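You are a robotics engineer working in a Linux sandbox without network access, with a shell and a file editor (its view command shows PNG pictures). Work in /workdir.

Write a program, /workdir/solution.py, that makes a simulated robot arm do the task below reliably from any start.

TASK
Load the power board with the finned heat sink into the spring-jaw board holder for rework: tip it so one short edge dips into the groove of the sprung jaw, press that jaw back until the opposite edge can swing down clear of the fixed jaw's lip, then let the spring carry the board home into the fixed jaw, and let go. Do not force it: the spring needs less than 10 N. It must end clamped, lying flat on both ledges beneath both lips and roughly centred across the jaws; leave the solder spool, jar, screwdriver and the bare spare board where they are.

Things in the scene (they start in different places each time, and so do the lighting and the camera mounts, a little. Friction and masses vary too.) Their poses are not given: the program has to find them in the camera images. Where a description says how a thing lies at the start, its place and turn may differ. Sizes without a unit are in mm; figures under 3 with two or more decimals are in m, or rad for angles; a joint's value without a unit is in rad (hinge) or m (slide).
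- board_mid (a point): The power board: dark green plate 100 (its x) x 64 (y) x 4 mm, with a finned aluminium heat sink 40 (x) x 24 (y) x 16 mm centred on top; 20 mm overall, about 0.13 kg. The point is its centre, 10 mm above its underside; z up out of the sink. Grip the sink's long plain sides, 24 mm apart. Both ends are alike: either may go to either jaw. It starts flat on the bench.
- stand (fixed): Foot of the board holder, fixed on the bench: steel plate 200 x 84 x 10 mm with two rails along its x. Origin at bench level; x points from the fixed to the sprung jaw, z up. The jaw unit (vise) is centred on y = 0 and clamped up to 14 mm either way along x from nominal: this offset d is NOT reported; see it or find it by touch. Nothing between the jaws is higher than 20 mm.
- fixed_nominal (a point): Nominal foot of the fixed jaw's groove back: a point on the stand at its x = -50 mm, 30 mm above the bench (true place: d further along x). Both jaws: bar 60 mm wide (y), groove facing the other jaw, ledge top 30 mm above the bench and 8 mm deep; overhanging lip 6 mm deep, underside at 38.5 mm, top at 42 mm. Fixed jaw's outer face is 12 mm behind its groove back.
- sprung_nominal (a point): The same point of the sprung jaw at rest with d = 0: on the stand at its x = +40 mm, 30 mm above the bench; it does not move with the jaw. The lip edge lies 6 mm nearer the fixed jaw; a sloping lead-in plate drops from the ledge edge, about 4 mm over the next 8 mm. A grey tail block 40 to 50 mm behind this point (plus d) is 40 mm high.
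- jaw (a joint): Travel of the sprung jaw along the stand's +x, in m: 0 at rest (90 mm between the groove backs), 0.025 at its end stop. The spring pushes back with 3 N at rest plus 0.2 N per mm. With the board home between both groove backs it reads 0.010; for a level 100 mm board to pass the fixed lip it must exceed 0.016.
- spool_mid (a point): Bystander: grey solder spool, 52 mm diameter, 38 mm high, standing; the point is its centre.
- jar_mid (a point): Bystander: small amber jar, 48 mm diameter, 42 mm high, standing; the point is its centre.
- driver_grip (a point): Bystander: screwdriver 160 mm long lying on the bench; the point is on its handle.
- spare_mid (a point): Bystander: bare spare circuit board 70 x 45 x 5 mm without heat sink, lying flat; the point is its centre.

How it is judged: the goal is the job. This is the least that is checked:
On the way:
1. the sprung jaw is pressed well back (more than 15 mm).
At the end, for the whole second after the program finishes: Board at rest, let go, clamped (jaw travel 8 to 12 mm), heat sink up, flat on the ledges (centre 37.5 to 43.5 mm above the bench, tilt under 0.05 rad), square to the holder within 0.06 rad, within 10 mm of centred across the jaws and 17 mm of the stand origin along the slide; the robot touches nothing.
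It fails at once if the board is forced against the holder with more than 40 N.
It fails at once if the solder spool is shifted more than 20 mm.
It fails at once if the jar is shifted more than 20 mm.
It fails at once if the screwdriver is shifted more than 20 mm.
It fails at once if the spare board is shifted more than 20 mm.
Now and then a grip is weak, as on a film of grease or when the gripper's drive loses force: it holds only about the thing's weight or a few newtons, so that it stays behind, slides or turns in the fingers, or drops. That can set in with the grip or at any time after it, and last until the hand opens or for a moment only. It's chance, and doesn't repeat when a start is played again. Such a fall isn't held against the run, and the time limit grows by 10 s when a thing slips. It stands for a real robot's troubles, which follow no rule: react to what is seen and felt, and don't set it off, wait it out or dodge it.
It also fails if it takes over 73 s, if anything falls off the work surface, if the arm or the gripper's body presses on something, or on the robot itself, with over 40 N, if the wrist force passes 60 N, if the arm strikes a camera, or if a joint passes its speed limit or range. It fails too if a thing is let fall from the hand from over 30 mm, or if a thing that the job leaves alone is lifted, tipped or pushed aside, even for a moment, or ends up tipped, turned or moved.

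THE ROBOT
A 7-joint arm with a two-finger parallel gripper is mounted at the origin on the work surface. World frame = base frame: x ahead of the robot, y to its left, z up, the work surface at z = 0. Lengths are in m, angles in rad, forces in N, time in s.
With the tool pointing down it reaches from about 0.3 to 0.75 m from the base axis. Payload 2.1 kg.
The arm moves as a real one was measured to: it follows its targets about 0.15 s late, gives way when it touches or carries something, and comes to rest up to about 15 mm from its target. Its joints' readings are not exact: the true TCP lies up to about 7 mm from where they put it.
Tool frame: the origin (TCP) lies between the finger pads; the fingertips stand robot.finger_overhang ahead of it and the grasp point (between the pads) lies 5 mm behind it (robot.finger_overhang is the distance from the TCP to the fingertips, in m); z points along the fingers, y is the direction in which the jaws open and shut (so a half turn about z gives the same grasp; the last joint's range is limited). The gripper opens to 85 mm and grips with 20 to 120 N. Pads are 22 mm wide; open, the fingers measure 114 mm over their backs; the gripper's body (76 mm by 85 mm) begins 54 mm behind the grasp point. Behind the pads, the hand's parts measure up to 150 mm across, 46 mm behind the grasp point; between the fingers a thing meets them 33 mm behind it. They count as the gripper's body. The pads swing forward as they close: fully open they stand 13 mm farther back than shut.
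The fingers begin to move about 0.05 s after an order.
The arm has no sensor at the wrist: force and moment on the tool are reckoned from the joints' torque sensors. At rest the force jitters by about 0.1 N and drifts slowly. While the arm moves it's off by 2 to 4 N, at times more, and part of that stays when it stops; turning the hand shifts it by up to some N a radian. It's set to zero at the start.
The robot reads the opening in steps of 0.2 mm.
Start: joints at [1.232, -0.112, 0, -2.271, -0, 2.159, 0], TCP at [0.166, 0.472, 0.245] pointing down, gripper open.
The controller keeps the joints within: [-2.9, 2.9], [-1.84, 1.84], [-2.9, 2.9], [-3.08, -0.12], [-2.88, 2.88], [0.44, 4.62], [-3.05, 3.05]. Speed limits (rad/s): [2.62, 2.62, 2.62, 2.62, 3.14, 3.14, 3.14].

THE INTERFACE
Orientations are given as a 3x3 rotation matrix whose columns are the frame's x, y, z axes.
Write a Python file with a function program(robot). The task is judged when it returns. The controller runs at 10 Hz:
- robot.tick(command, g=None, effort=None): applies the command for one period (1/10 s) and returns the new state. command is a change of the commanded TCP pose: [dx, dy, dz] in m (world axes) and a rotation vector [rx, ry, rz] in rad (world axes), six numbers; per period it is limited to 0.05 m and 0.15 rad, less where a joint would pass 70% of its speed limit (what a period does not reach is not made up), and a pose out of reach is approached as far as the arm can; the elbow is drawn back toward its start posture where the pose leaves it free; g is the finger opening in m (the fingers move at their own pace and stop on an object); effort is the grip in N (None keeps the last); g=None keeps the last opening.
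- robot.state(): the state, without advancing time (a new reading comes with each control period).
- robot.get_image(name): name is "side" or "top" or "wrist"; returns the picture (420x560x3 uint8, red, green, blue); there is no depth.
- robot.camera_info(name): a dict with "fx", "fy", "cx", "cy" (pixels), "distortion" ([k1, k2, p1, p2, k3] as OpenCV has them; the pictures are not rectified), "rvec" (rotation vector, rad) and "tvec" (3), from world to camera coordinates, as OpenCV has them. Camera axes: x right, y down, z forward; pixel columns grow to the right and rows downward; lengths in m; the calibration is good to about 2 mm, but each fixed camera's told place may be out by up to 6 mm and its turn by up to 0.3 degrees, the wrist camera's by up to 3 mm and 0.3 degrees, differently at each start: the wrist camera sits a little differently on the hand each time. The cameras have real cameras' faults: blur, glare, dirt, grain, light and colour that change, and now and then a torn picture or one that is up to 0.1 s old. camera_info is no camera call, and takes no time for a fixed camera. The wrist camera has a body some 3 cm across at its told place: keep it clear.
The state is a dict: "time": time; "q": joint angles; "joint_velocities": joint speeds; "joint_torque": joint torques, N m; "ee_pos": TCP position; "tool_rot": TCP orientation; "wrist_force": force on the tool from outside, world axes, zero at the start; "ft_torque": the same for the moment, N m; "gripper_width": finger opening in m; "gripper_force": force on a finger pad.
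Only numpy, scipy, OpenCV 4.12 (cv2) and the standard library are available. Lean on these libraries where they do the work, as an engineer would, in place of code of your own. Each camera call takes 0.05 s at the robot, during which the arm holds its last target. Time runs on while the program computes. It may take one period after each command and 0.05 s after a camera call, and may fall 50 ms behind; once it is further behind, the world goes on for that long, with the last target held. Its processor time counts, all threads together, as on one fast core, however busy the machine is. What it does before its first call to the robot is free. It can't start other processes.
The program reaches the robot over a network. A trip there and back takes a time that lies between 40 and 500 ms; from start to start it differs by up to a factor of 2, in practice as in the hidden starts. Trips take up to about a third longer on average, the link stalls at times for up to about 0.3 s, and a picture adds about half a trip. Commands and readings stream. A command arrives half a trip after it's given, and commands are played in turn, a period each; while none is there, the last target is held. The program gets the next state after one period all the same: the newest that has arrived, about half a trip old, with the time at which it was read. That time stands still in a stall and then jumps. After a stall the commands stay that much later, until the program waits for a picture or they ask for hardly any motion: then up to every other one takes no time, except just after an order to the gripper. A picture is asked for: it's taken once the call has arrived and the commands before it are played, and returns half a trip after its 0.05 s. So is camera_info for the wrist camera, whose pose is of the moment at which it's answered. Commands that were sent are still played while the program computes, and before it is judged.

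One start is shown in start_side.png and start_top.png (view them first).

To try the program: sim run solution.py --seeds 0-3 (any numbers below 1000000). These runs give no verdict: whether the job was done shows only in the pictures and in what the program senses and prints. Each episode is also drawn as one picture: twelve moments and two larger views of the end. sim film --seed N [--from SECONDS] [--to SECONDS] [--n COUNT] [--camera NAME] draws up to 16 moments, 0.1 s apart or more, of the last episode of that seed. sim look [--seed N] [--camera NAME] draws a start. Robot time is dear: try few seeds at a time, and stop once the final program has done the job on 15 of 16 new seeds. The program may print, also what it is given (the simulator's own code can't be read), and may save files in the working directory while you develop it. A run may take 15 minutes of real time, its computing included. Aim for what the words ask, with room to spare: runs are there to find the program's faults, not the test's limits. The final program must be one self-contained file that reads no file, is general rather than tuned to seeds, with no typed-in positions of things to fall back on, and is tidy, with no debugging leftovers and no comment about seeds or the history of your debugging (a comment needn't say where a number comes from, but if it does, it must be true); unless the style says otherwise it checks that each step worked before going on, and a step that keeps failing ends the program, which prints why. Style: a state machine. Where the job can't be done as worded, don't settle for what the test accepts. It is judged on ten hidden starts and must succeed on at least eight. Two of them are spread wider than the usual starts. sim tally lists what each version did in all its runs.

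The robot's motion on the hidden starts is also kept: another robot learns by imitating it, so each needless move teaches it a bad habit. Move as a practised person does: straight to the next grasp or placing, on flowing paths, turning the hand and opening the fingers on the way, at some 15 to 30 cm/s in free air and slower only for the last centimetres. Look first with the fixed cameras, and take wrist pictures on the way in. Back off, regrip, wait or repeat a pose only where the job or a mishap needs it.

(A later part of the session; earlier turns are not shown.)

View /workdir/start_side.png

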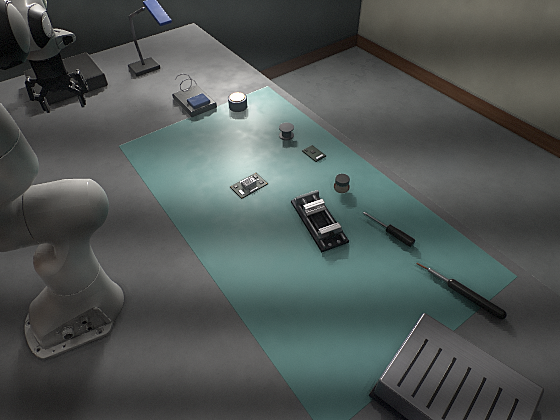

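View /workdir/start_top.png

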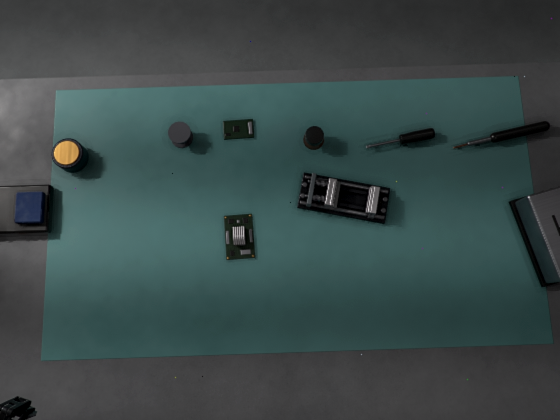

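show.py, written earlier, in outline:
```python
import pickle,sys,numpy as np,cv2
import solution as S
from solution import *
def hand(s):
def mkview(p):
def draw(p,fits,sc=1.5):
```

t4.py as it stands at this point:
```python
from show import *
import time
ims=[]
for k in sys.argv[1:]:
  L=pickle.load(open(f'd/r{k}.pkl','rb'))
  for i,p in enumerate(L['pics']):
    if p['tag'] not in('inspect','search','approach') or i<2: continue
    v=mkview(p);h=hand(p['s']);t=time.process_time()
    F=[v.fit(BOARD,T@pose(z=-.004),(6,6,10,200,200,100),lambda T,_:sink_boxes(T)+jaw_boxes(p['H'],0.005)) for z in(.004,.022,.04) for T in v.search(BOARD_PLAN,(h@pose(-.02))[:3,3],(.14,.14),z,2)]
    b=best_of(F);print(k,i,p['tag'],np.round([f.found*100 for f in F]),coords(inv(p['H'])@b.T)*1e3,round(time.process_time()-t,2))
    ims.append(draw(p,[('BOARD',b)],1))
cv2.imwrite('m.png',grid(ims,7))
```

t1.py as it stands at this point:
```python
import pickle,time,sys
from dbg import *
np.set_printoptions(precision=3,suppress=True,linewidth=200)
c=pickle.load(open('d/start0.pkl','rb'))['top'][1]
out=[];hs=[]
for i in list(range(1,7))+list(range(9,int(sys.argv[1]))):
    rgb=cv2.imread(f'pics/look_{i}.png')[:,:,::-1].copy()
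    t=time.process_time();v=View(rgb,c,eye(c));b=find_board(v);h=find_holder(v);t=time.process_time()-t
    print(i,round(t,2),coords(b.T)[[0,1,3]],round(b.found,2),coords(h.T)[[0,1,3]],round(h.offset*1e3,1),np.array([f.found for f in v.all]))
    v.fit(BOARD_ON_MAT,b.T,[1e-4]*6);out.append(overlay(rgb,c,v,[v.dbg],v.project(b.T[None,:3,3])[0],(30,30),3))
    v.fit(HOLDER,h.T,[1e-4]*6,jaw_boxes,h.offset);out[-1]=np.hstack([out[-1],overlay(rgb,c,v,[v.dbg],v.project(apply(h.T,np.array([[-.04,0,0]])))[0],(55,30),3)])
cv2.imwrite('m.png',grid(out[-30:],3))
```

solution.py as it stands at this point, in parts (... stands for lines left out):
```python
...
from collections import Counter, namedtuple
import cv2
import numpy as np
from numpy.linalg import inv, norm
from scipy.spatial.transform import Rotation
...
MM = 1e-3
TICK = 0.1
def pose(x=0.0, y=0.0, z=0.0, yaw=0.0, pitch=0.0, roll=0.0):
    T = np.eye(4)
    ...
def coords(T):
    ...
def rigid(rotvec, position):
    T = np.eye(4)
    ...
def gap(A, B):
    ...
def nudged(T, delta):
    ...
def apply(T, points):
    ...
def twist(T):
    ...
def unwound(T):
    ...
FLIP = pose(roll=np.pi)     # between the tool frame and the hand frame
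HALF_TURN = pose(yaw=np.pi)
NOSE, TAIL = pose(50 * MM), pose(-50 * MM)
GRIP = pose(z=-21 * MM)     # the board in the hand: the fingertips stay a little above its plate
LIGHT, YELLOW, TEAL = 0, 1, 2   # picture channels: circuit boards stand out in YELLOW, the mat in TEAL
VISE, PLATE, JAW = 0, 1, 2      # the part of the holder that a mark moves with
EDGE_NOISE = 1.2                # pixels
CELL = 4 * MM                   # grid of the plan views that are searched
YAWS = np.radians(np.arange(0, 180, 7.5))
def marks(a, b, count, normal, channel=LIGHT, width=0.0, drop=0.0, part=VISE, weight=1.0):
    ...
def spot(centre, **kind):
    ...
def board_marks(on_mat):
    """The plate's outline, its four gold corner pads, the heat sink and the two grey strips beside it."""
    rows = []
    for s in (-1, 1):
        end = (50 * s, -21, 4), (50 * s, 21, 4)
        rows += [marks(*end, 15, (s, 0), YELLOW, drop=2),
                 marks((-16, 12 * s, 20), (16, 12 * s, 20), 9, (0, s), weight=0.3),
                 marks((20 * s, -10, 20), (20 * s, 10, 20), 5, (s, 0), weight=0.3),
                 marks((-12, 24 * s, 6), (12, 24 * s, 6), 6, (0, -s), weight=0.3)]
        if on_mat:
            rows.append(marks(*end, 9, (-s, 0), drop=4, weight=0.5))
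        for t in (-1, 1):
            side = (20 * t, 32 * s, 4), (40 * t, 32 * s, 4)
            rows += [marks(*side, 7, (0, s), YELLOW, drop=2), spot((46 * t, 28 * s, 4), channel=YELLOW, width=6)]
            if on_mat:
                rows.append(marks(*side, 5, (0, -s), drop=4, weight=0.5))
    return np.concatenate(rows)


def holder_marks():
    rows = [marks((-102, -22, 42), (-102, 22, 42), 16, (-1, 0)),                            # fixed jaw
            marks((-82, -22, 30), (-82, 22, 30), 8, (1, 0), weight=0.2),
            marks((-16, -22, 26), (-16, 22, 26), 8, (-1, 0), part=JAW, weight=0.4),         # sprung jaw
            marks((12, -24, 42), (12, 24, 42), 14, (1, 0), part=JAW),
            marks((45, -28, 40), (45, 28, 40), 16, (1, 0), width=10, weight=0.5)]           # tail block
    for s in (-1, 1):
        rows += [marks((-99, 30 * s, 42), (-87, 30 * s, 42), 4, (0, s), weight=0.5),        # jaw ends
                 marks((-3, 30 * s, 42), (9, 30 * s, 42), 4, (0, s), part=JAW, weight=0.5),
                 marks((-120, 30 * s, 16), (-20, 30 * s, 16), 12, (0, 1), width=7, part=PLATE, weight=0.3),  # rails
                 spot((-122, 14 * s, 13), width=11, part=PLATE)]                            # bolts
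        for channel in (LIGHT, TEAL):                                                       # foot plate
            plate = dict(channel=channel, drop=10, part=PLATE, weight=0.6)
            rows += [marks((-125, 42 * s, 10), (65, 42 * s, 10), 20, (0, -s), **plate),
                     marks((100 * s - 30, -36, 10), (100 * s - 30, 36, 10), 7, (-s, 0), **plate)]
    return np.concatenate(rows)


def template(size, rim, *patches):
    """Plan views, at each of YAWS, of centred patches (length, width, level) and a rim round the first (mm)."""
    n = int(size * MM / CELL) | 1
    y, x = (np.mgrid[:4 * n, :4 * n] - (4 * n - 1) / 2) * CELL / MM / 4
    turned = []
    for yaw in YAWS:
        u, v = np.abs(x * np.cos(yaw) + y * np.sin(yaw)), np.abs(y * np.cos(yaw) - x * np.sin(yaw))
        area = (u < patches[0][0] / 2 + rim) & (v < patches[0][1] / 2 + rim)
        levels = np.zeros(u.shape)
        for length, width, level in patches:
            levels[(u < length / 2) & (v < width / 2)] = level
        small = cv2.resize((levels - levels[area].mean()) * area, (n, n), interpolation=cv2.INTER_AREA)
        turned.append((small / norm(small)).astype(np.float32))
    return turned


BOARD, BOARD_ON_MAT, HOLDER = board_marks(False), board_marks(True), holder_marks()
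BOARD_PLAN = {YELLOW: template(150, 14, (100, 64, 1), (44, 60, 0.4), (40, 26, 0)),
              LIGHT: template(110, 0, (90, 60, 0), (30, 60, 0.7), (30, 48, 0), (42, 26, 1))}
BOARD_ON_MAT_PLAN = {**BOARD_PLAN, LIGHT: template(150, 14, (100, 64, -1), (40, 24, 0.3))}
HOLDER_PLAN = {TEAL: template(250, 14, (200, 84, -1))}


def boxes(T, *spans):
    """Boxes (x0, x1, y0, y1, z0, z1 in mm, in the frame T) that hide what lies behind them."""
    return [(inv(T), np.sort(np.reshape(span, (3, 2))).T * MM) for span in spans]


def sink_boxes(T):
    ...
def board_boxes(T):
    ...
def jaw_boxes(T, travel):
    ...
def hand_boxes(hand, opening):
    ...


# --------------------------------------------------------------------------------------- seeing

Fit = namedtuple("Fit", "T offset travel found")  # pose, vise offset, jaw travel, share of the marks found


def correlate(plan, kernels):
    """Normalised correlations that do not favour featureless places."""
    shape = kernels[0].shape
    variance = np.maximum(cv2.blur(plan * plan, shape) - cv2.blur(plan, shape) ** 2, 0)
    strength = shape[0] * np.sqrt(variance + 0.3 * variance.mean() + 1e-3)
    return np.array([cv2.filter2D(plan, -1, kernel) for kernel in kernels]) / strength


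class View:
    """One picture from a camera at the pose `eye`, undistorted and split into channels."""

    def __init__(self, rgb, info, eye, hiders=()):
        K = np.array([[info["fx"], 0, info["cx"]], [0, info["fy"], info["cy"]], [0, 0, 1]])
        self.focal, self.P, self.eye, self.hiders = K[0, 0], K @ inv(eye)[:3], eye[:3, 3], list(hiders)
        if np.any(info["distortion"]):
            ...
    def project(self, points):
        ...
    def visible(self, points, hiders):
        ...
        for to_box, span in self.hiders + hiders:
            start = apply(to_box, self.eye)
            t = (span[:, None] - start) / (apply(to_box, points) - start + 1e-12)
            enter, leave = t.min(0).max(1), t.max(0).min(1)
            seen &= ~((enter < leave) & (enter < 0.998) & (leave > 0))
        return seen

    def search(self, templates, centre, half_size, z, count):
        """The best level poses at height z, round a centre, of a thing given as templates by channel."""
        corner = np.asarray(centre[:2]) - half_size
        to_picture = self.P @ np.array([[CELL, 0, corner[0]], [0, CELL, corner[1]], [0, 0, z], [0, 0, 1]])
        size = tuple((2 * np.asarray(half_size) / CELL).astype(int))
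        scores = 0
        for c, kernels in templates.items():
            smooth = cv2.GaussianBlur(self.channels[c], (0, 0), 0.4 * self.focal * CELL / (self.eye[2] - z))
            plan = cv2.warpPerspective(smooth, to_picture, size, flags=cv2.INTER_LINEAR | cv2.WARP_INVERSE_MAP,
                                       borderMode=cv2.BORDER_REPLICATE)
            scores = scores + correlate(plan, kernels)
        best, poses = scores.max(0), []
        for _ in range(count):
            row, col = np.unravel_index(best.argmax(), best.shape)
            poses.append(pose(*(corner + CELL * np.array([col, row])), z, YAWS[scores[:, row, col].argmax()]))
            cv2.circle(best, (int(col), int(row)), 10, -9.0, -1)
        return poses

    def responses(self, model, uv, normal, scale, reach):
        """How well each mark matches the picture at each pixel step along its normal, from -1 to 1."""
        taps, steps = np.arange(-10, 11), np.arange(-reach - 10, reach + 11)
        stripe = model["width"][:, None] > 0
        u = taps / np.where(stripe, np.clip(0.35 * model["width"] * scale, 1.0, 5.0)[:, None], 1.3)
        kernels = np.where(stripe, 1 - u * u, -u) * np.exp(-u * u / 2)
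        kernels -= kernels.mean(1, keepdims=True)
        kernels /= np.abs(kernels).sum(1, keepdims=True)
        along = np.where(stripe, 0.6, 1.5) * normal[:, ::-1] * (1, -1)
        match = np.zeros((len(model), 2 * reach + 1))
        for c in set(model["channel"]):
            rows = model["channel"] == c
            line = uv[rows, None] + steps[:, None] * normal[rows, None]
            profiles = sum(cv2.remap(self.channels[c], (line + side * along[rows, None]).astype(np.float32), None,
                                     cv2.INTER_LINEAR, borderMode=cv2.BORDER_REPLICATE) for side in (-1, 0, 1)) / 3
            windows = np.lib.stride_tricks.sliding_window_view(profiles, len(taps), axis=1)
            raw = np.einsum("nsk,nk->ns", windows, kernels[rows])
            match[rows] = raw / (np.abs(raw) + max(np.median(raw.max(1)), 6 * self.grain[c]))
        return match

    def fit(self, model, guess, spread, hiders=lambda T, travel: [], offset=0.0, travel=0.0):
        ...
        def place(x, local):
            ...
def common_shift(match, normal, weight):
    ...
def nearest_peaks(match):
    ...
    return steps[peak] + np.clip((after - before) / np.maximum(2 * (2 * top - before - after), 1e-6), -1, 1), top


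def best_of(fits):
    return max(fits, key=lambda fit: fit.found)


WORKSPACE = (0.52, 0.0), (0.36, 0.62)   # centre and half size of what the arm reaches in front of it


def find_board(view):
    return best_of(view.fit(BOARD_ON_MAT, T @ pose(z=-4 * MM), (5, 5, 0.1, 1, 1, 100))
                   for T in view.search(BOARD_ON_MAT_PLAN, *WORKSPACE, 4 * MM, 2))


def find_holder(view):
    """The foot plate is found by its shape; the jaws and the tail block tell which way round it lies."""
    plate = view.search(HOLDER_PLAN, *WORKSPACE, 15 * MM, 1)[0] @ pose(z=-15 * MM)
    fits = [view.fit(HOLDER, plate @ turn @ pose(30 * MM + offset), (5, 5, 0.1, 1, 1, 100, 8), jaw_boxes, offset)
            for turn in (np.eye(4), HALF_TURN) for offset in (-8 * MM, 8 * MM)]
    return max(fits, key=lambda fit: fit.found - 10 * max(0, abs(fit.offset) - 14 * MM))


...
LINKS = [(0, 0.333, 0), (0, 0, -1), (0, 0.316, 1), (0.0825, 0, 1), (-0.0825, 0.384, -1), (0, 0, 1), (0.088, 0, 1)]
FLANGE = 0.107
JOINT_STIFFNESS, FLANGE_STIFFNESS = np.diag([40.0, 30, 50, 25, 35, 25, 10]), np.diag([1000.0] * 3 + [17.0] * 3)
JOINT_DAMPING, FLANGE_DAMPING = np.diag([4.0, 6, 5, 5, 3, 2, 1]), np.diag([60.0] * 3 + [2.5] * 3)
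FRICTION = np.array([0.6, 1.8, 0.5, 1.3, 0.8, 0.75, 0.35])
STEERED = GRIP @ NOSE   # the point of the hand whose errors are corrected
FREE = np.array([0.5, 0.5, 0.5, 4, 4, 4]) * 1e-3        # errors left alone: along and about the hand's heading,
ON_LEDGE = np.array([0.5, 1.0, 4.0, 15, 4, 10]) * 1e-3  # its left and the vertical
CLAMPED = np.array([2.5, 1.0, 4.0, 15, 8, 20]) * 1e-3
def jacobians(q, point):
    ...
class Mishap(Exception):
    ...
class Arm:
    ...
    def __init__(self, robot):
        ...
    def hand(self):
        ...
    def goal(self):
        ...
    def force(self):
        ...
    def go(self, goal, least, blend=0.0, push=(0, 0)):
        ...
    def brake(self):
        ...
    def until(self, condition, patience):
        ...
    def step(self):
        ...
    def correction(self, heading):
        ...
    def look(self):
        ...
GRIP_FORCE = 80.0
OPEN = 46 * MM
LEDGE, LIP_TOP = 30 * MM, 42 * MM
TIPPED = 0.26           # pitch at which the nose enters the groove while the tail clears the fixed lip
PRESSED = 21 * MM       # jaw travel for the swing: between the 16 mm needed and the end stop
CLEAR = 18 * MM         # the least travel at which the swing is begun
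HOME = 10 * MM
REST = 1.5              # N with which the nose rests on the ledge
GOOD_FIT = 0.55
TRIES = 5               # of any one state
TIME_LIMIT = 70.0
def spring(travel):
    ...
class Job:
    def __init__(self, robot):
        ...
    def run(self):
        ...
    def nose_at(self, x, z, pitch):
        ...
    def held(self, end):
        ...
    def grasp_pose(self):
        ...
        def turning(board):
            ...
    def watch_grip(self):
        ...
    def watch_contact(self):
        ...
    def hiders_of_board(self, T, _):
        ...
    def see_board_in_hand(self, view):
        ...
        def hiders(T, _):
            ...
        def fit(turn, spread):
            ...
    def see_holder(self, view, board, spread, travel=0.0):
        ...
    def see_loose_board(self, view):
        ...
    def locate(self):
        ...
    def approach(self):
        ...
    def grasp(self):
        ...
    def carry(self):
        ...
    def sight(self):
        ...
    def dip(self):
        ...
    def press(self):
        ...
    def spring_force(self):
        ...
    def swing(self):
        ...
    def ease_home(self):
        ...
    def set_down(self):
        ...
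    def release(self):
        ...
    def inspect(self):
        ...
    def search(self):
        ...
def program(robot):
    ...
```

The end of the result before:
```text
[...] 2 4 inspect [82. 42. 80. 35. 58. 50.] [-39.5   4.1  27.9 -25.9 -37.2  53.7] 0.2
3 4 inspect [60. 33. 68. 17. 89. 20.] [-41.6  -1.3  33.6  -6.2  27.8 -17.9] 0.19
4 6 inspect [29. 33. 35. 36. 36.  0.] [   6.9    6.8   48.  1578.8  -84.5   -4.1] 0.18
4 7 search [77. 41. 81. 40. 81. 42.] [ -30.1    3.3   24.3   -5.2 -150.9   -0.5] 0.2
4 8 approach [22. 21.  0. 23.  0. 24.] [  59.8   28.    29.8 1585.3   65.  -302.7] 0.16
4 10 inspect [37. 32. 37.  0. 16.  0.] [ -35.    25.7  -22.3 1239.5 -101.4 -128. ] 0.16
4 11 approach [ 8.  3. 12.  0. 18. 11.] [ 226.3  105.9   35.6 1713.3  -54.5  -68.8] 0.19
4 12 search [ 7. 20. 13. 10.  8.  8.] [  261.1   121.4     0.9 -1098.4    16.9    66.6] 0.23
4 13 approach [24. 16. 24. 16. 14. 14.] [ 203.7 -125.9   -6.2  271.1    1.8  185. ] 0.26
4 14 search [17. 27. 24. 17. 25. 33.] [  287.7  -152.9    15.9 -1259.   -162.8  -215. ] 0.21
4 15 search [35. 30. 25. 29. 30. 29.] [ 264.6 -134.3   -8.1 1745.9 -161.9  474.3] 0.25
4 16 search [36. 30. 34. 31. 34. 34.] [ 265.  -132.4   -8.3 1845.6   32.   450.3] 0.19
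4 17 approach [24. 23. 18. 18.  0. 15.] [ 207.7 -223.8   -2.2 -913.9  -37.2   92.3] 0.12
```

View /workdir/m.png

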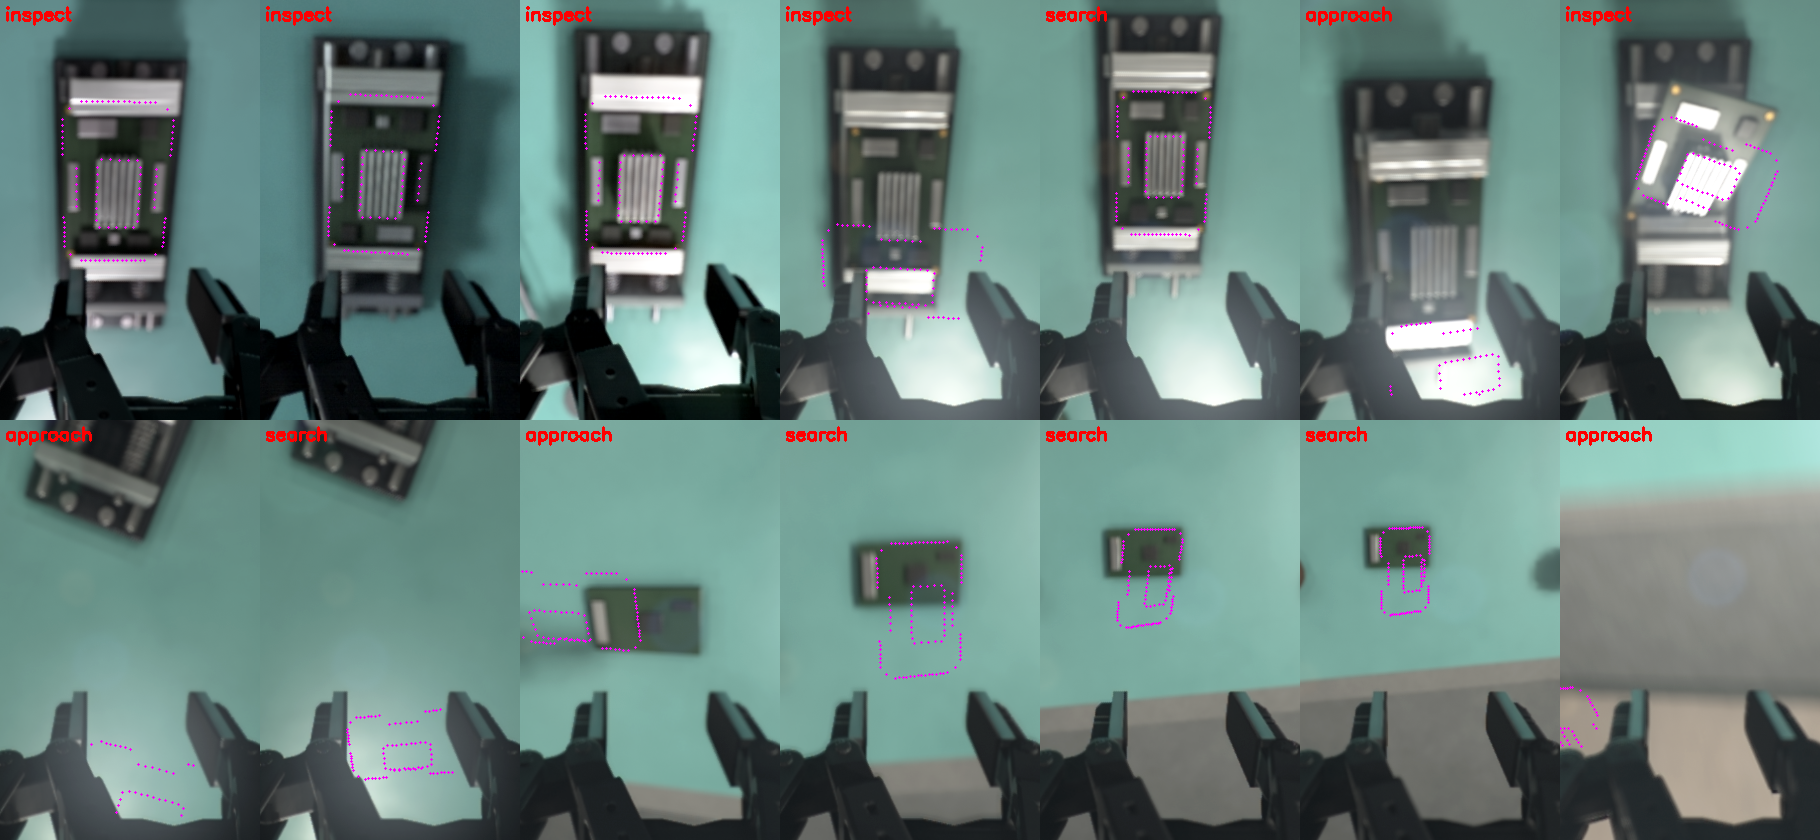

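```bash
cd /workdir; python3 - <<'E'
s=open('solution.py').read()
def rep(a,b):
    global s
    assert s.count(a)==1,(s.count(a),a)
    s=s.replace(a,b)
def cut(a,b,new):
    global s
    i=s.index(a);j=s.index(b,i);s=s[:i]+new+s[j:]
rep("(-16, 12 * s, 20), (16, 12 * s, 20)","(-16, 12.7 * s, 20), (16, 12.7 * s, 20)")
rep("(-12, 24 * s, 6), (12, 24 * s, 6)","(-12, 22.7 * s, 6), (12, 22.7 * s, 6)")
s=s.replace("drop=4, weight=0.5","drop=4, weight=0.25")
rep('''part=PLATE, weight=0.3),  # rails
                 spot((-122, 14 * s, 13), width=11, part=PLATE)]                            # bolts''','''part=PLATE, weight=0.3)]  # rails''')
cut("def template(","def boxes(",'''def stencils(model):
    """The edges among the marks as plan views of the gradients they cause, at each of YAWS:
    {(channel, height): array by yaw, gradient axis, row, column}."""
    edges = model[model["width"] == 0]
    middle = (edges["p"].min(0) + edges["p"].max(0)) / 2
    heights = np.where(edges["p"][:, 2] > 15 * MM, edges["p"][:, 2], edges["p"][:, 2].min())
    n = int(norm(edges["p"] - middle, axis=1).max() / CELL) + 1
    plans = {key: np.zeros((len(YAWS), 2, 2 * n + 1, 2 * n + 1), np.float32) for key in zip(edges["channel"], heights)}
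    for i, yaw in enumerate(YAWS):
        turn = pose(yaw=yaw)[:2, :3]
        for edge, height in zip(edges, heights):
            col, row = np.rint(turn @ (edge["p"] - middle) / CELL).astype(int) + n
            plans[edge["channel"], height][i, :, row, col] -= turn @ edge["n"]
    return plans


BOARD, BOARD_ON_MAT, HOLDER = board_marks(False), board_marks(True), holder_marks()
BOARD_PLAN, BOARD_ON_MAT_PLAN = stencils(BOARD), stencils(BOARD_ON_MAT)
PLATE_PLAN = stencils(HOLDER[HOLDER["channel"] == TEAL])


''')
cut("def correlate(","class View","")
cut("    def search(self, templates","    def responses",'''    def search(self, plans, centre, half_size, z, count):
        """The best level poses at height z, round a centre, of a thing given by its stencils."""
        corner = np.asarray(centre[:2]) - half_size
        size = tuple((2 * np.asarray(half_size) / CELL).astype(int))
        scores = np.zeros((len(YAWS), *size[::-1]), np.float32)
        for (c, height), kernels in plans.items():
            to_picture = self.P @ [[CELL, 0, corner[0]], [0, CELL, corner[1]], [0, 0, z + height], [0, 0, 1]]
            smooth = cv2.GaussianBlur(self.channels[c], (0, 0), 0.4 * self.focal * CELL / (self.eye[2] - z))
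            plan = cv2.warpPerspective(smooth, to_picture, size, flags=cv2.INTER_LINEAR | cv2.WARP_INVERSE_MAP,
                                       borderMode=cv2.BORDER_REPLICATE)
            slopes = cv2.Sobel(plan, -1, 1, 0) / 8, cv2.Sobel(plan, -1, 0, 1) / 8
            strength = np.hypot(*slopes) + (6.0 if c == LIGHT else 2.0)
            for score, pair in zip(scores, kernels):
                for slope, kernel in zip(slopes, pair):
                    score += cv2.filter2D(slope / strength, -1, kernel, borderType=cv2.BORDER_CONSTANT)
        poses = []
        for _ in range(count):
            i, row, col = np.unravel_index(scores.argmax(), scores.shape)
            poses.append(pose(*(corner + CELL * np.array([col, row])), z, YAWS[i]))
            scores[np.arange(i - 3, i + 4) % len(YAWS), max(row - 3, 0):row + 4, max(col - 3, 0):col + 4] = -np.inf
        return poses

''')
rep("view.fit(BOARD_ON_MAT, T @ pose(z=-4 * MM), (5","view.fit(BOARD_ON_MAT, T, (5");rep("*WORKSPACE, 4 * MM, 2)","*WORKSPACE, 0.0, 3)")
rep("view.search(HOLDER_PLAN, *WORKSPACE, 15 * MM, 1)[0] @ pose(z=-15 * MM)","view.search(PLATE_PLAN, *WORKSPACE, 0.0, 1)[0]")
open('solution.py','w').write(s)
s=open('t4.py').read()
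s=s.replace("T@pose(z=-.004)","T").replace("(.004,.022,.04)","(0,.018,.034)");open('t4.py','w').write(s)
E
cat > t1.py <<'E'
from show import *
import time
np.set_printoptions(precision=3)
c=pickle.load(open('d/start0.pkl','rb'))['top'][1]
for i in list(range(1,7))+list(range(9,63)):
    rgb=cv2.imread(f'pics/look_{i}.png')[:,:,::-1].copy()
    t=time.process_time();v=View(rgb,c,inv(rigid(c['rvec'],c['tvec'])));b=find_board(v);h=find_holder(v);t=time.process_time()-t
    fl=max(v.fit(HOLDER,h.T@pose(-.03-h.offset)@HALF_TURN@pose(.03+o),(5,5,.1,1,1,100,8),jaw_boxes,o).found for o in(-.008,.008))
    print(i,round(t,2),coords(b.T)[[0,1,3]],round(b.found,2),coords(h.T)[[0,1,3]],round(h.offset*1e3,1),round(h.found,2),round(fl,2),np.round(v.grain,1))
E
python3 t1.py; python3 t4.py 1 2 3 4
```

View /workdir/m.png

```text
1 0.85 [0.563 0.249 0.801] 0.93 [ 0.68  -0.023  1.092] 2.7 0.9 0.76 [0.6 0.4 0.4]
2 0.77 [0.609 0.209 1.08 ] 0.95 [ 0.423 -0.058  1.975] -10.4 0.9 0.73 [0.6 0.4 0.4]
3 0.78 [0.576 0.294 0.637] 0.94 [ 0.554 -0.101  1.268] -1.8 0.94 0.72 [0.9 1.2 1.1]
4 0.62 [0.532 0.201 0.335] 0.95 [ 0.574 -0.117  1.578] -13.2 0.89 0.74 [0.7 0.6 0.6]
5 0.53 [0.597 0.153 2.495] 0.95 [ 0.636 -0.203  1.053] -1.7 0.9 0.71 [0.6 0.4 0.4]
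6 0.65 [0.418 0.257 0.011] 0.94 [ 0.54  -0.166  1.343] -16.0 0.87 0.74 [0.6 0.4 0.4]
9 0.52 [0.582 0.315 0.64 ] 0.94 [ 0.64  -0.145  1.404] 8.2 0.92 0.77 [1.  1.4 1.3]
10 0.53 [0.645 0.129 0.209] 0.95 [0.446 0.006 1.172] -10.4 0.94 0.76 [0.6 0.4 0.4]
11 0.53 [0.494 0.305 0.479] 0.95 [ 0.627 -0.13   1.755] 5.5 0.88 0.79 [0.5 0.5 0.5]
12 0.56 [0.58  0.14  2.282] 0.88 [ 0.541 -0.094  1.823] 2.0 0.88 0.78 [1.4 2.1 2. ]
13 0.53 [0.506 0.214 2.069] 0.95 [ 0.555 -0.159  1.176] -4.8 0.91 0.72 [0.7 0.6 0.6]
14 0.52 [0.594 0.143 2.427] 0.84 [ 0.445 -0.026  1.043] -13.4 0.9 0.75 [0.7 0.5 0.6]
15 0.53 [0.533 0.195 3.113] 0.95 [ 0.554 -0.077  1.225] -8.9 0.92 0.65 [0.7 0.6 0.6]
16 0.53 [0.622 0.174 0.067] 0.71 [ 0.55  -0.186  1.32 ] -14.8 0.86 0.72 [0.9 1.3 1.2]
17 0.52 [0.533 0.316 2.168] 0.95 [ 0.661 -0.064  1.833] 0.6 0.9 0.77 [0.6 0.6 0.6]
18 0.55 [ 0.478  0.217 -0.027] 0.95 [ 0.479 -0.123  1.101] -2.0 0.91 0.74 [0.6 0.5 0.6]
19 0.54 [0.43  0.388 1.058] 0.84 [ 0.638 -0.028  1.289] -0.2 0.93 0.79 [1.  1.3 1.3]
20 0.53 [0.526 0.205 2.717] 0.95 [ 0.583 -0.229  1.387] -12.5 0.92 0.71 [0.6 0.4 0.4]
21 0.52 [0.656 0.131 2.434] 0.95 [ 0.653 -0.187  1.125] 8.7 0.9 0.75 [0.7 0.6 0.6]
22 0.51 [0.523 0.336 1.208] 0.95 [0.631 0.023 1.128] -10.3 0.93 0.73 [0.5 0.4 0.4]
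23 0.54 [0.619 0.289 2.596] 0.95 [ 0.595 -0.18   1.543] -7.4 0.9 0.71 [0.6 0.6 0.6]
24 0.56 [0.612 0.245 2.948] 0.95 [ 0.499 -0.045  1.172] -2.6 0.93 0.77 [0.6 0.4 0.4]
25 0.53 [0.592 0.282 0.465] 0.95 [ 0.406 -0.275 -1.547] -3.0 0.76 0.74 [0.6 0.4 0.4]
26 0.53 [0.532 0.148 1.207] 0.95 [ 0.653 -0.111  1.151] -1.4 0.92 0.72 [0.6 0.4 0.4]
27 0.52 [0.636 0.171 2.601] 0.95 [ 0.439 -0.051  1.509] -2.5 0.9 0.74 [0.5 0.4 0.4]
28 0.53 [0.572 0.087 2.369] 0.94 [ 0.475 -0.162  1.44 ] -16.2 0.87 0.71 [0.8 1.1 1.1]
29 0.61 [0.614 0.278 2.77 ] 0.95 [ 0.463 -0.101  1.698] 4.8 0.9 0.79 [0.6 0.4 0.4]
30 0.57 [0.629 0.197 1.541] 0.93 [ 0.578 -0.182  1.346] 6.9 0.91 0.8 [0.6 0.4 0.4]
31 0.67 [0.498 0.166 1.581] 0.95 [ 0.68  -0.096  1.094] -17.1 0.91 0.71 [0.6 0.5 0.5]
32 0.52 [0.491 0.301 0.071] 0.95 [ 0.485 -0.251  1.339] -15.1 0.84 0.75 [0.6 0.4 0.4]
33 0.5 [0.479 0.194 2.303] 0.95 [0.422 0.015 1.608] 3.0 0.87 0.76 [0.6 0.5 0.5]
34 0.51 [0.471 0.206 3.015] 0.93 [ 0.642 -0.088  1.614] 1.6 0.9 0.76 [1.  1.4 1.3]
35 0.53 [0.653 0.244 1.488] 0.95 [ 0.523 -0.142  1.391] 1.0 0.89 0.79 [0.5 0.4 0.4]
36 0.64 [0.544 0.281 2.368] 0.95 [ 0.655 -0.057  1.281] -0.2 0.84 0.69 [0.5 0.4 0.4]
37 0.54 [0.505 0.259 1.917] 0.95 [ 0.46  -0.103  1.642] -5.0 0.91 0.78 [0.6 0.4 0.4]
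38 0.52 [0.49  0.321 0.233] 0.95 [ 0.502 -0.228  1.948] -14.8 0.89 0.7 [0.6 0.5 0.5]
39 0.82 [0.412 0.317 1.023] 0.95 [ 0.62  -0.139  1.418] -0.7 0.89 0.68 [0.6 0.5 0.5]
40 0.86 [0.429 0.132 2.136] 0.95 [ 0.619 -0.106  1.74 ] -9.6 0.91 0.69 [0.8 0.7 0.7]
41 0.65 [0.467 0.232 0.599] 0.95 [ 0.628 -0.154  1.628] 7.9 0.89 0.79 [0.6 0.4 0.4]
42 0.56 [0.5   0.274 1.601] 0.95 [ 0.55  -0.031  1.358] -2.2 0.9 0.75 [0.6 0.4 0.4]
43 0.52 [0.491 0.189 2.439] 0.95 [ 0.526 -0.052  1.113] 0.5 0.92 0.8 [0.7 0.4 0.4]
44 0.76 [0.658 0.147 2.106] 0.95 [ 0.558 -0.02   1.823] 4.3 0.87 0.8 [0.6 0.4 0.4]
45 0.69 [0.485 0.244 0.02 ] 0.95 [ 0.486 -0.115  1.677] -16.6 0.87 0.69 [0.5 0.4 0.4]
46 0.52 [0.533 0.248 2.711] 0.95 [ 0.508 -0.157  1.82 ] 0.2 0.89 0.77 [0.5 0.4 0.4]
47 0.54 [0.495 0.363 2.584] 0.95 [ 0.495 -0.239  1.979] -11.9 0.91 0.74 [0.6 0.5 0.5]
48 0.52 [0.652 0.207 1.995] 0.95 [ 0.542 -0.195  1.81 ] -4.2 0.87 0.78 [0.8 0.7 0.7]
49 0.58 [0.575 0.312 1.867] 0.95 [ 0.543 -0.223  1.65 ] 8.8 0.9 0.8 [0.5 0.4 0.4]
50 0.54 [0.659 0.314 1.037] 0.95 [ 0.648 -0.093  1.194] 5.9 0.84 0.75 [0.5 0.4 0.4]
51 0.72 [0.554 0.277 0.608] 0.95 [ 0.624 -0.133  1.677] 1.1 0.87 0.77 [0.6 0.4 0.4]
52 0.71 [0.608 0.183 0.905] 0.95 [ 0.538 -0.076  1.659] 1.4 0.89 0.79 [0.6 0.4 0.4]
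53 0.55 [0.578 0.103 2.302] 0.95 [ 0.588 -0.132  1.958] -5.4 0.86 0.72 [0.5 0.4 0.4]
54 0.5 [0.612 0.117 0.028] 0.95 [ 0.555 -0.183  1.256] 2.4 0.91 0.72 [0.6 0.4 0.4]
55 0.53 [0.475 0.341 2.033] 0.95 [ 0.543 -0.171  1.085] -4.1 0.94 0.75 [0.6 0.4 0.4]
56 0.51 [0.691 0.172 0.044] 0.95 [ 0.535 -0.086  1.94 ] -15.0 0.84 0.73 [0.6 0.4 0.4]
57 0.51 [0.523 0.185 1.941] 0.95 [ 0.644 -0.187  1.601] -15.9 0.84 0.7 [0.7 0.5 0.5]
58 0.5 [0.465 0.257 0.256] 0.95 [ 0.672 -0.052  1.267] -4.2 0.89 0.67 [0.6 0.5 0.5]
59 0.52 [0.678 0.114 1.915] 0.94 [ 0.638 -0.193  1.756] -1.6 0.91 0.81 [0.7 0.4 0.4]
60 0.52 [0.448 0.24  2.375] 0.94 [ 0.505 -0.027  1.393] -6.2 0.92 0.68 [0.6 0.4 0.4]
61 0.51 [0.472 0.278 2.041] 0.95 [ 0.441 -0.052  1.102] 5.0 0.94 0.81 [0.6 0.5 0.5]
62 0.51 [0.41  0.408 3.019] 0.95 [0.568 0.034 1.521] -11.7 0.89 0.66 [0.5 0.4 0.5]
1 4 inspect [56. 41. 89. 62. 89. 57.] [-41.1  -1.5  35.2  -4.1  -0.6  -1.7] 0.28
2 4 inspect [78. 28. 79. 53. 61. 44.] [-39.7   4.1  28.3 -25.6 -36.4  42.5] 0.28
3 4 inspect [61. 62. 71. 89. 89. 27.] [-41.5  -1.3  33.6  -6.8  17.8 -19.2] 0.28
4 6 inspect [76. 31. 90. 44. 76. 53.] [ -33.4    4.2   26.8   -8.4 -152.4    3.5] 0.28
4 7 search [78. 20. 78. 55. 78. 57.] [ -29.9    3.4   24.1   -0.5 -109.3    3.1] 0.29
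4 8 approach [49. 21. 61. 20. 66. 30.] [ -28.2    1.9   26.8    6.3 -187.    10.6] 0.34
4 10 inspect [38. 27. 57. 30. 47. 28.] [ -49.8    8.9   28.8 -315.6  256.3 -128.6] 0.3
4 11 approach [13.  5. 14. 20.  0. 16.] [  12.7  -17.4   19.5  433.2  -25.7 -176.9] 0.26
4 12 search [27. 17. 21. 18. 16. 15.] [  35.8  -15.1    0.5 1591.4   38.1   23. ] 0.26
4 13 approach [19. 25. 26. 17. 26. 24.] [  279.1  -125.1    22.7 -1213.1    -5.9   123.7] 0.37
4 14 search [33. 24. 32. 29. 34. 27.] [  287.4  -152.9    16.4 -1266.1  -150.6  -230.7] 0.28
4 15 search [34. 31. 30. 20. 28. 23.] [ 240.4 -109.5  -13.7  318.8   52.1  356.9] 0.28
4 16 search [34. 34. 34. 32. 17. 34.] [ 264.7 -132.2   -5.8 1844.4   29.3  463.3] 0.28
4 17 approach [33. 35. 15. 18. 15. 31.] [ 379.7  -91.5   -2.   785.4 -131.2 -230.9] 0.28
```

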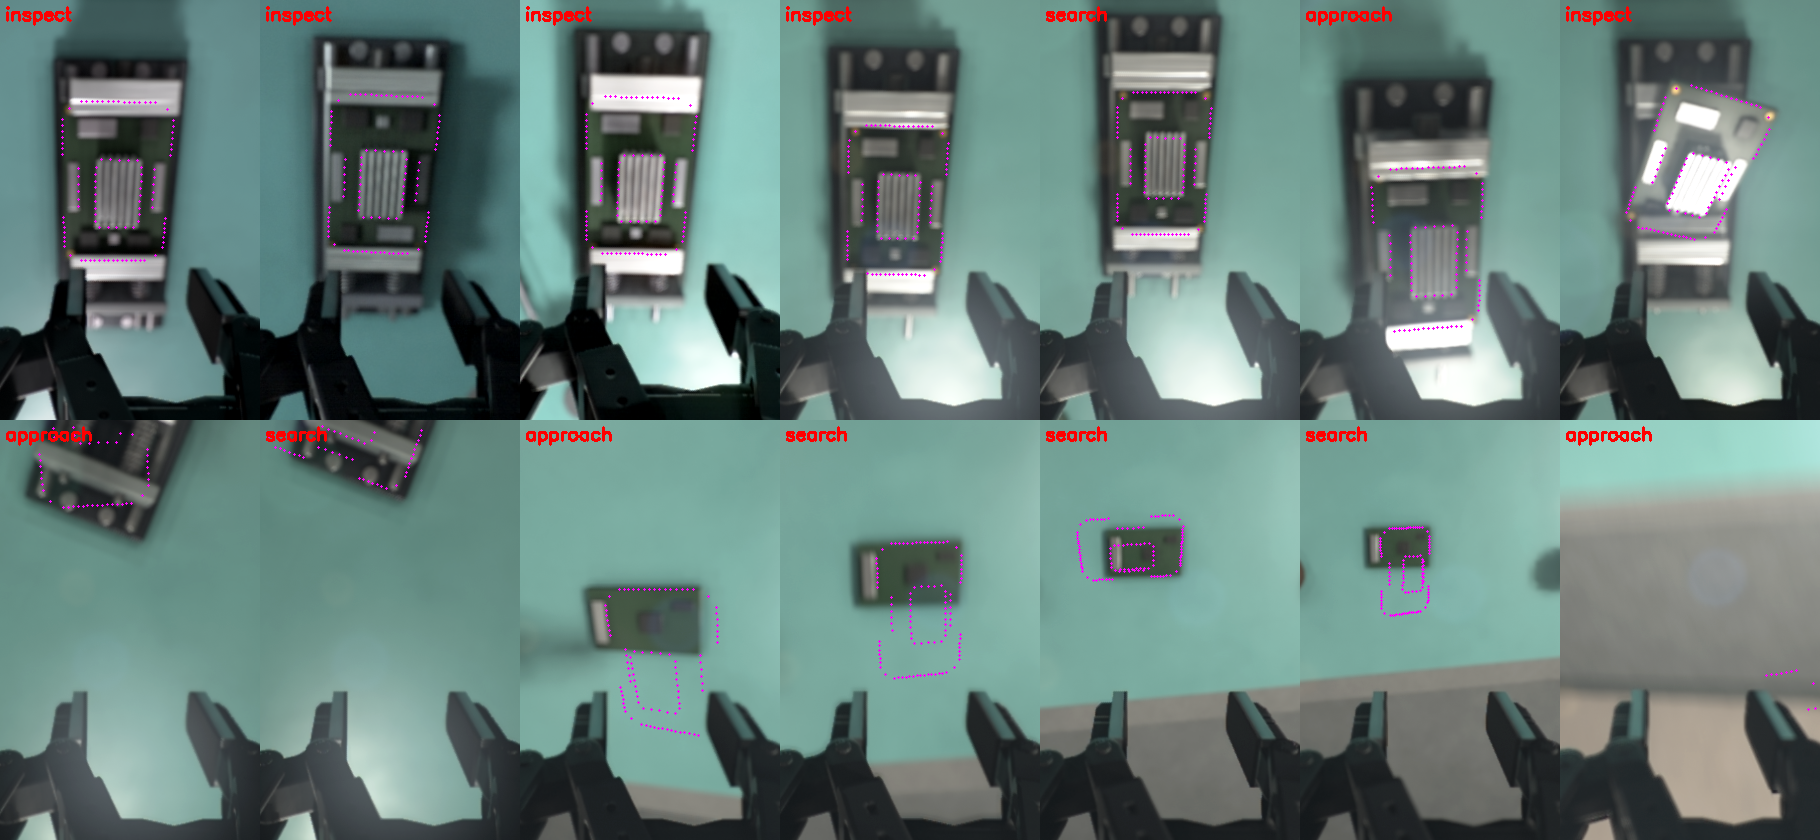

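```bash
cd /workdir; python3 - <<'E'
s=open('solution.py').read()
def rep(a,b):
    global s
    assert s.count(a)==1,(s.count(a),a)
    s=s.replace(a,b)
def cut(a,b,new):
    global s
    i=s.index(a);j=s.index(b,i);s=s[:i]+new+s[j:]
rep('''                 marks((-120, 30''','''                 marks((28, 16 * s, 31), (38, 16 * s, 31), 5, (0, 1), width=10, weight=0.05),  # springs
                 marks((-120, 30''')
rep('''            marks((45, -28, 40), (45, 28, 40), 16, (1, 0), width=10, weight=0.5)]           # tail block''',
'''            marks((40, -28, 40), (40, 28, 40), 10, (-1, 0), weight=0.1),                    # tail block
            marks((45, -28, 40), (45, 28, 40), 16, (1, 0), width=10, weight=0.5)]''')
cut("    fits = [view.fit(HOLDER, plate","    return max(fits",'''    fits = [view.fit(HOLDER, plate @ turn @ pose(x * MM), (8, 8, 0.1, 1, 1, 100, 10), jaw_boxes)
            for turn in (np.eye(4), HALF_TURN) for x in (8, 30, 52)]
''')
rep("(0.52, 0.0), (0.36, 0.62)","(0.53, 0.0), (0.3, 0.56)")
open('solution.py','w').write(s)
s=open('t1.py').read()
s=s.replace("pose(-.03-h.offset)@HALF_TURN@pose(.03+o),(5,5,.1,1,1,100,8),jaw_boxes,o).found for o in(-.008,.008))","pose(-.09)@HALF_TURN@pose(o),(8,8,.1,1,1,100,10),jaw_boxes).found for o in(-.01,0,.01))")
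open('t1.py','w').write(s)
E
python3 t1.py | cut -c1-100
```

```text
1 0.69 [0.563 0.249 0.801] 0.92 [ 0.679 -0.023  1.093] 1.9 0.89 0.67 [0.6 0.4 0.4]
2 0.51 [0.609 0.209 1.08 ] 0.95 [ 0.423 -0.058  1.975] -10.4 0.9 0.61 [0.6 0.4 0.4]
3 0.52 [0.576 0.294 0.637] 0.94 [ 0.554 -0.101  1.268] -1.7 0.95 0.7 [0.9 1.2 1.1]
4 0.49 [0.532 0.201 0.335] 0.95 [ 0.574 -0.118  1.578] -13.8 0.89 0.64 [0.7 0.6 0.6]
5 0.47 [0.597 0.153 2.495] 0.95 [ 0.636 -0.203  1.053] -1.6 0.91 0.62 [0.6 0.4 0.4]
6 0.47 [0.418 0.257 0.011] 0.94 [ 0.54  -0.166  1.343] -16.0 0.87 0.59 [0.6 0.4 0.4]
9 0.48 [0.582 0.315 0.64 ] 0.95 [ 0.64  -0.145  1.404] 8.2 0.93 0.76 [1.  1.4 1.3]
10 0.46 [0.645 0.129 0.209] 0.95 [0.446 0.006 1.172] -10.3 0.94 0.66 [0.6 0.4 0.4]
11 0.49 [0.494 0.305 0.479] 0.95 [ 0.627 -0.13   1.755] 5.9 0.88 0.68 [0.5 0.5 0.5]
12 0.48 [0.58  0.14  2.282] 0.88 [ 0.541 -0.094  1.822] 2.1 0.89 0.65 [1.4 2.1 2. ]
13 0.49 [0.506 0.214 2.069] 0.95 [ 0.555 -0.159  1.176] -5.2 0.91 0.62 [0.7 0.6 0.6]
14 0.5 [0.594 0.143 2.427] 0.84 [ 0.445 -0.026  1.043] -13.4 0.91 0.67 [0.7 0.5 0.6]
15 0.48 [ 0.533  0.195 -0.027] 0.95 [ 0.554 -0.077  1.225] -9.3 0.93 0.64 [0.7 0.6 0.6]
16 0.47 [0.622 0.174 0.067] 0.71 [ 0.55  -0.186  1.32 ] -15.2 0.86 0.61 [0.9 1.3 1.2]
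17 0.49 [0.533 0.316 2.168] 0.95 [ 0.661 -0.065  1.833] 0.2 0.91 0.67 [0.6 0.6 0.6]
18 0.58 [ 0.478  0.217 -0.026] 0.95 [ 0.479 -0.123  1.101] -1.9 0.91 0.66 [0.6 0.5 0.6]
19 0.52 [0.43  0.388 1.058] 0.84 [ 0.638 -0.028  1.289] -0.4 0.93 0.68 [1.  1.3 1.3]
20 0.6 [0.526 0.205 2.717] 0.95 [ 0.583 -0.229  1.387] -12.6 0.93 0.61 [0.6 0.4 0.4]
21 0.51 [0.656 0.131 2.434] 0.95 [ 0.653 -0.186  1.126] 9.0 0.91 0.68 [0.7 0.6 0.6]
22 0.47 [0.523 0.336 1.208] 0.95 [0.631 0.023 1.128] -10.2 0.91 0.6 [0.5 0.4 0.4]
23 0.58 [0.619 0.289 2.596] 0.95 [ 0.595 -0.18   1.543] -7.4 0.9 0.61 [0.6 0.6 0.6]
24 0.48 [0.612 0.245 2.948] 0.95 [ 0.499 -0.045  1.172] -2.4 0.94 0.66 [0.6 0.4 0.4]
25 0.49 [0.592 0.282 0.463] 0.95 [ 0.404 -0.224  1.599] -5.1 0.72 0.6 [0.6 0.4 0.4]
26 0.53 [0.532 0.148 1.207] 0.95 [ 0.653 -0.111  1.151] -1.2 0.93 0.65 [0.6 0.4 0.4]
27 0.51 [0.636 0.171 2.601] 0.95 [ 0.439 -0.051  1.509] -2.4 0.91 0.64 [0.5 0.4 0.4]
28 0.5 [0.572 0.087 2.369] 0.94 [ 0.475 -0.162  1.44 ] -16.2 0.87 0.59 [0.8 1.1 1.1]
29 0.52 [0.614 0.278 2.77 ] 0.95 [ 0.463 -0.101  1.698] 5.1 0.91 0.7 [0.6 0.4 0.4]
30 0.5 [0.629 0.197 1.541] 0.93 [ 0.578 -0.182  1.346] 7.2 0.91 0.69 [0.6 0.4 0.4]
31 0.47 [0.498 0.166 1.581] 0.95 [ 0.68  -0.096  1.094] -17.2 0.93 0.61 [0.6 0.5 0.5]
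32 0.49 [0.491 0.301 0.071] 0.95 [ 0.485 -0.251  1.339] -15.0 0.85 0.61 [0.6 0.4 0.4]
33 0.68 [0.479 0.194 2.303] 0.95 [0.422 0.015 1.607] 2.7 0.86 0.67 [0.6 0.5 0.5]
34 0.66 [0.471 0.206 3.015] 0.93 [ 0.642 -0.088  1.614] 1.3 0.9 0.65 [1.  1.4 1.3]
35 0.71 [0.653 0.244 1.488] 0.95 [ 0.523 -0.142  1.391] 0.5 0.9 0.7 [0.5 0.4 0.4]
36 0.74 [0.544 0.281 2.368] 0.95 [ 0.655 -0.057  1.281] -5.1 0.85 0.65 [0.5 0.4 0.4]
37 0.67 [0.505 0.259 1.917] 0.95 [ 0.46  -0.103  1.642] -4.9 0.92 0.62 [0.6 0.4 0.4]
38 0.65 [0.49  0.321 0.233] 0.95 [ 0.502 -0.229  1.947] -15.9 0.86 0.58 [0.6 0.5 0.5]
39 0.66 [0.412 0.317 1.023] 0.95 [ 0.62  -0.139  1.418] -0.5 0.9 0.62 [0.6 0.5 0.5]
40 0.52 [0.429 0.132 2.136] 0.95 [ 0.619 -0.106  1.741] -9.5 0.92 0.61 [0.8 0.7 0.7]
41 0.53 [0.467 0.232 0.599] 0.95 [ 0.628 -0.154  1.628] 8.2 0.9 0.77 [0.6 0.4 0.4]
42 0.48 [0.5   0.274 1.601] 0.95 [ 0.55  -0.031  1.358] -2.1 0.9 0.69 [0.6 0.4 0.4]
43 0.59 [0.491 0.189 2.439] 0.95 [ 0.526 -0.052  1.113] 0.4 0.93 0.72 [0.7 0.4 0.4]
44 0.71 [0.658 0.147 2.106] 0.95 [ 0.558 -0.019  1.823] 5.3 0.88 0.66 [0.6 0.4 0.4]
45 0.55 [0.485 0.244 0.021] 0.95 [ 0.486 -0.115  1.677] -16.6 0.86 0.61 [0.5 0.4 0.4]
46 0.48 [0.533 0.248 2.711] 0.95 [ 0.508 -0.157  1.82 ] -0.7 0.9 0.64 [0.5 0.4 0.4]
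47 0.54 [0.495 0.363 2.584] 0.95 [ 0.495 -0.239  1.979] -12.3 0.9 0.61 [0.6 0.5 0.5]
48 0.57 [0.652 0.207 1.995] 0.95 [ 0.542 -0.195  1.81 ] -3.9 0.87 0.6 [0.8 0.7 0.7]
49 0.48 [0.575 0.312 1.867] 0.95 [ 0.543 -0.223  1.65 ] 9.2 0.9 0.8 [0.5 0.4 0.4]
50 0.5 [0.659 0.314 1.037] 0.95 [ 0.648 -0.093  1.194] 5.7 0.83 0.69 [0.5 0.4 0.4]
51 0.56 [0.554 0.277 0.608] 0.95 [ 0.624 -0.133  1.677] 1.0 0.89 0.66 [0.6 0.4 0.4]
52 0.51 [0.608 0.183 0.904] 0.95 [ 0.538 -0.076  1.659] 1.7 0.9 0.69 [0.6 0.4 0.4]
53 0.55 [0.578 0.103 2.301] 0.95 [ 0.589 -0.133  1.959] -7.2 0.85 0.59 [0.5 0.4 0.4]
54 0.86 [0.612 0.117 0.028] 0.95 [ 0.555 -0.183  1.256] 2.6 0.91 0.65 [0.6 0.4 0.4]
55 0.78 [0.475 0.341 2.035] 0.95 [ 0.542 -0.171  1.085] -4.3 0.94 0.64 [0.6 0.4 0.4]
56 0.74 [0.691 0.172 0.044] 0.95 [ 0.535 -0.086  1.94 ] -14.9 0.86 0.6 [0.6 0.4 0.4]
57 0.48 [0.523 0.185 1.941] 0.95 [ 0.644 -0.187  1.601] -15.8 0.85 0.58 [0.7 0.5 0.5]
58 0.48 [0.465 0.257 0.256] 0.95 [ 0.672 -0.052  1.267] -4.2 0.9 0.65 [0.6 0.5 0.5]
59 0.78 [0.678 0.114 1.915] 0.94 [ 0.638 -0.193  1.756] -1.5 0.91 0.61 [0.7 0.4 0.4]
60 0.82 [0.448 0.24  2.375] 0.94 [ 0.505 -0.027  1.393] -6.1 0.93 0.65 [0.6 0.4 0.4]
61 0.82 [0.472 0.278 2.041] 0.95 [ 0.441 -0.052  1.102] 5.2 0.94 0.68 [0.6 0.5 0.5]
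62 0.7 [0.41  0.408 3.019] 0.95 [0.568 0.033 1.522] -12.7 0.89 0.63 [0.5 0.4 0.5]
```

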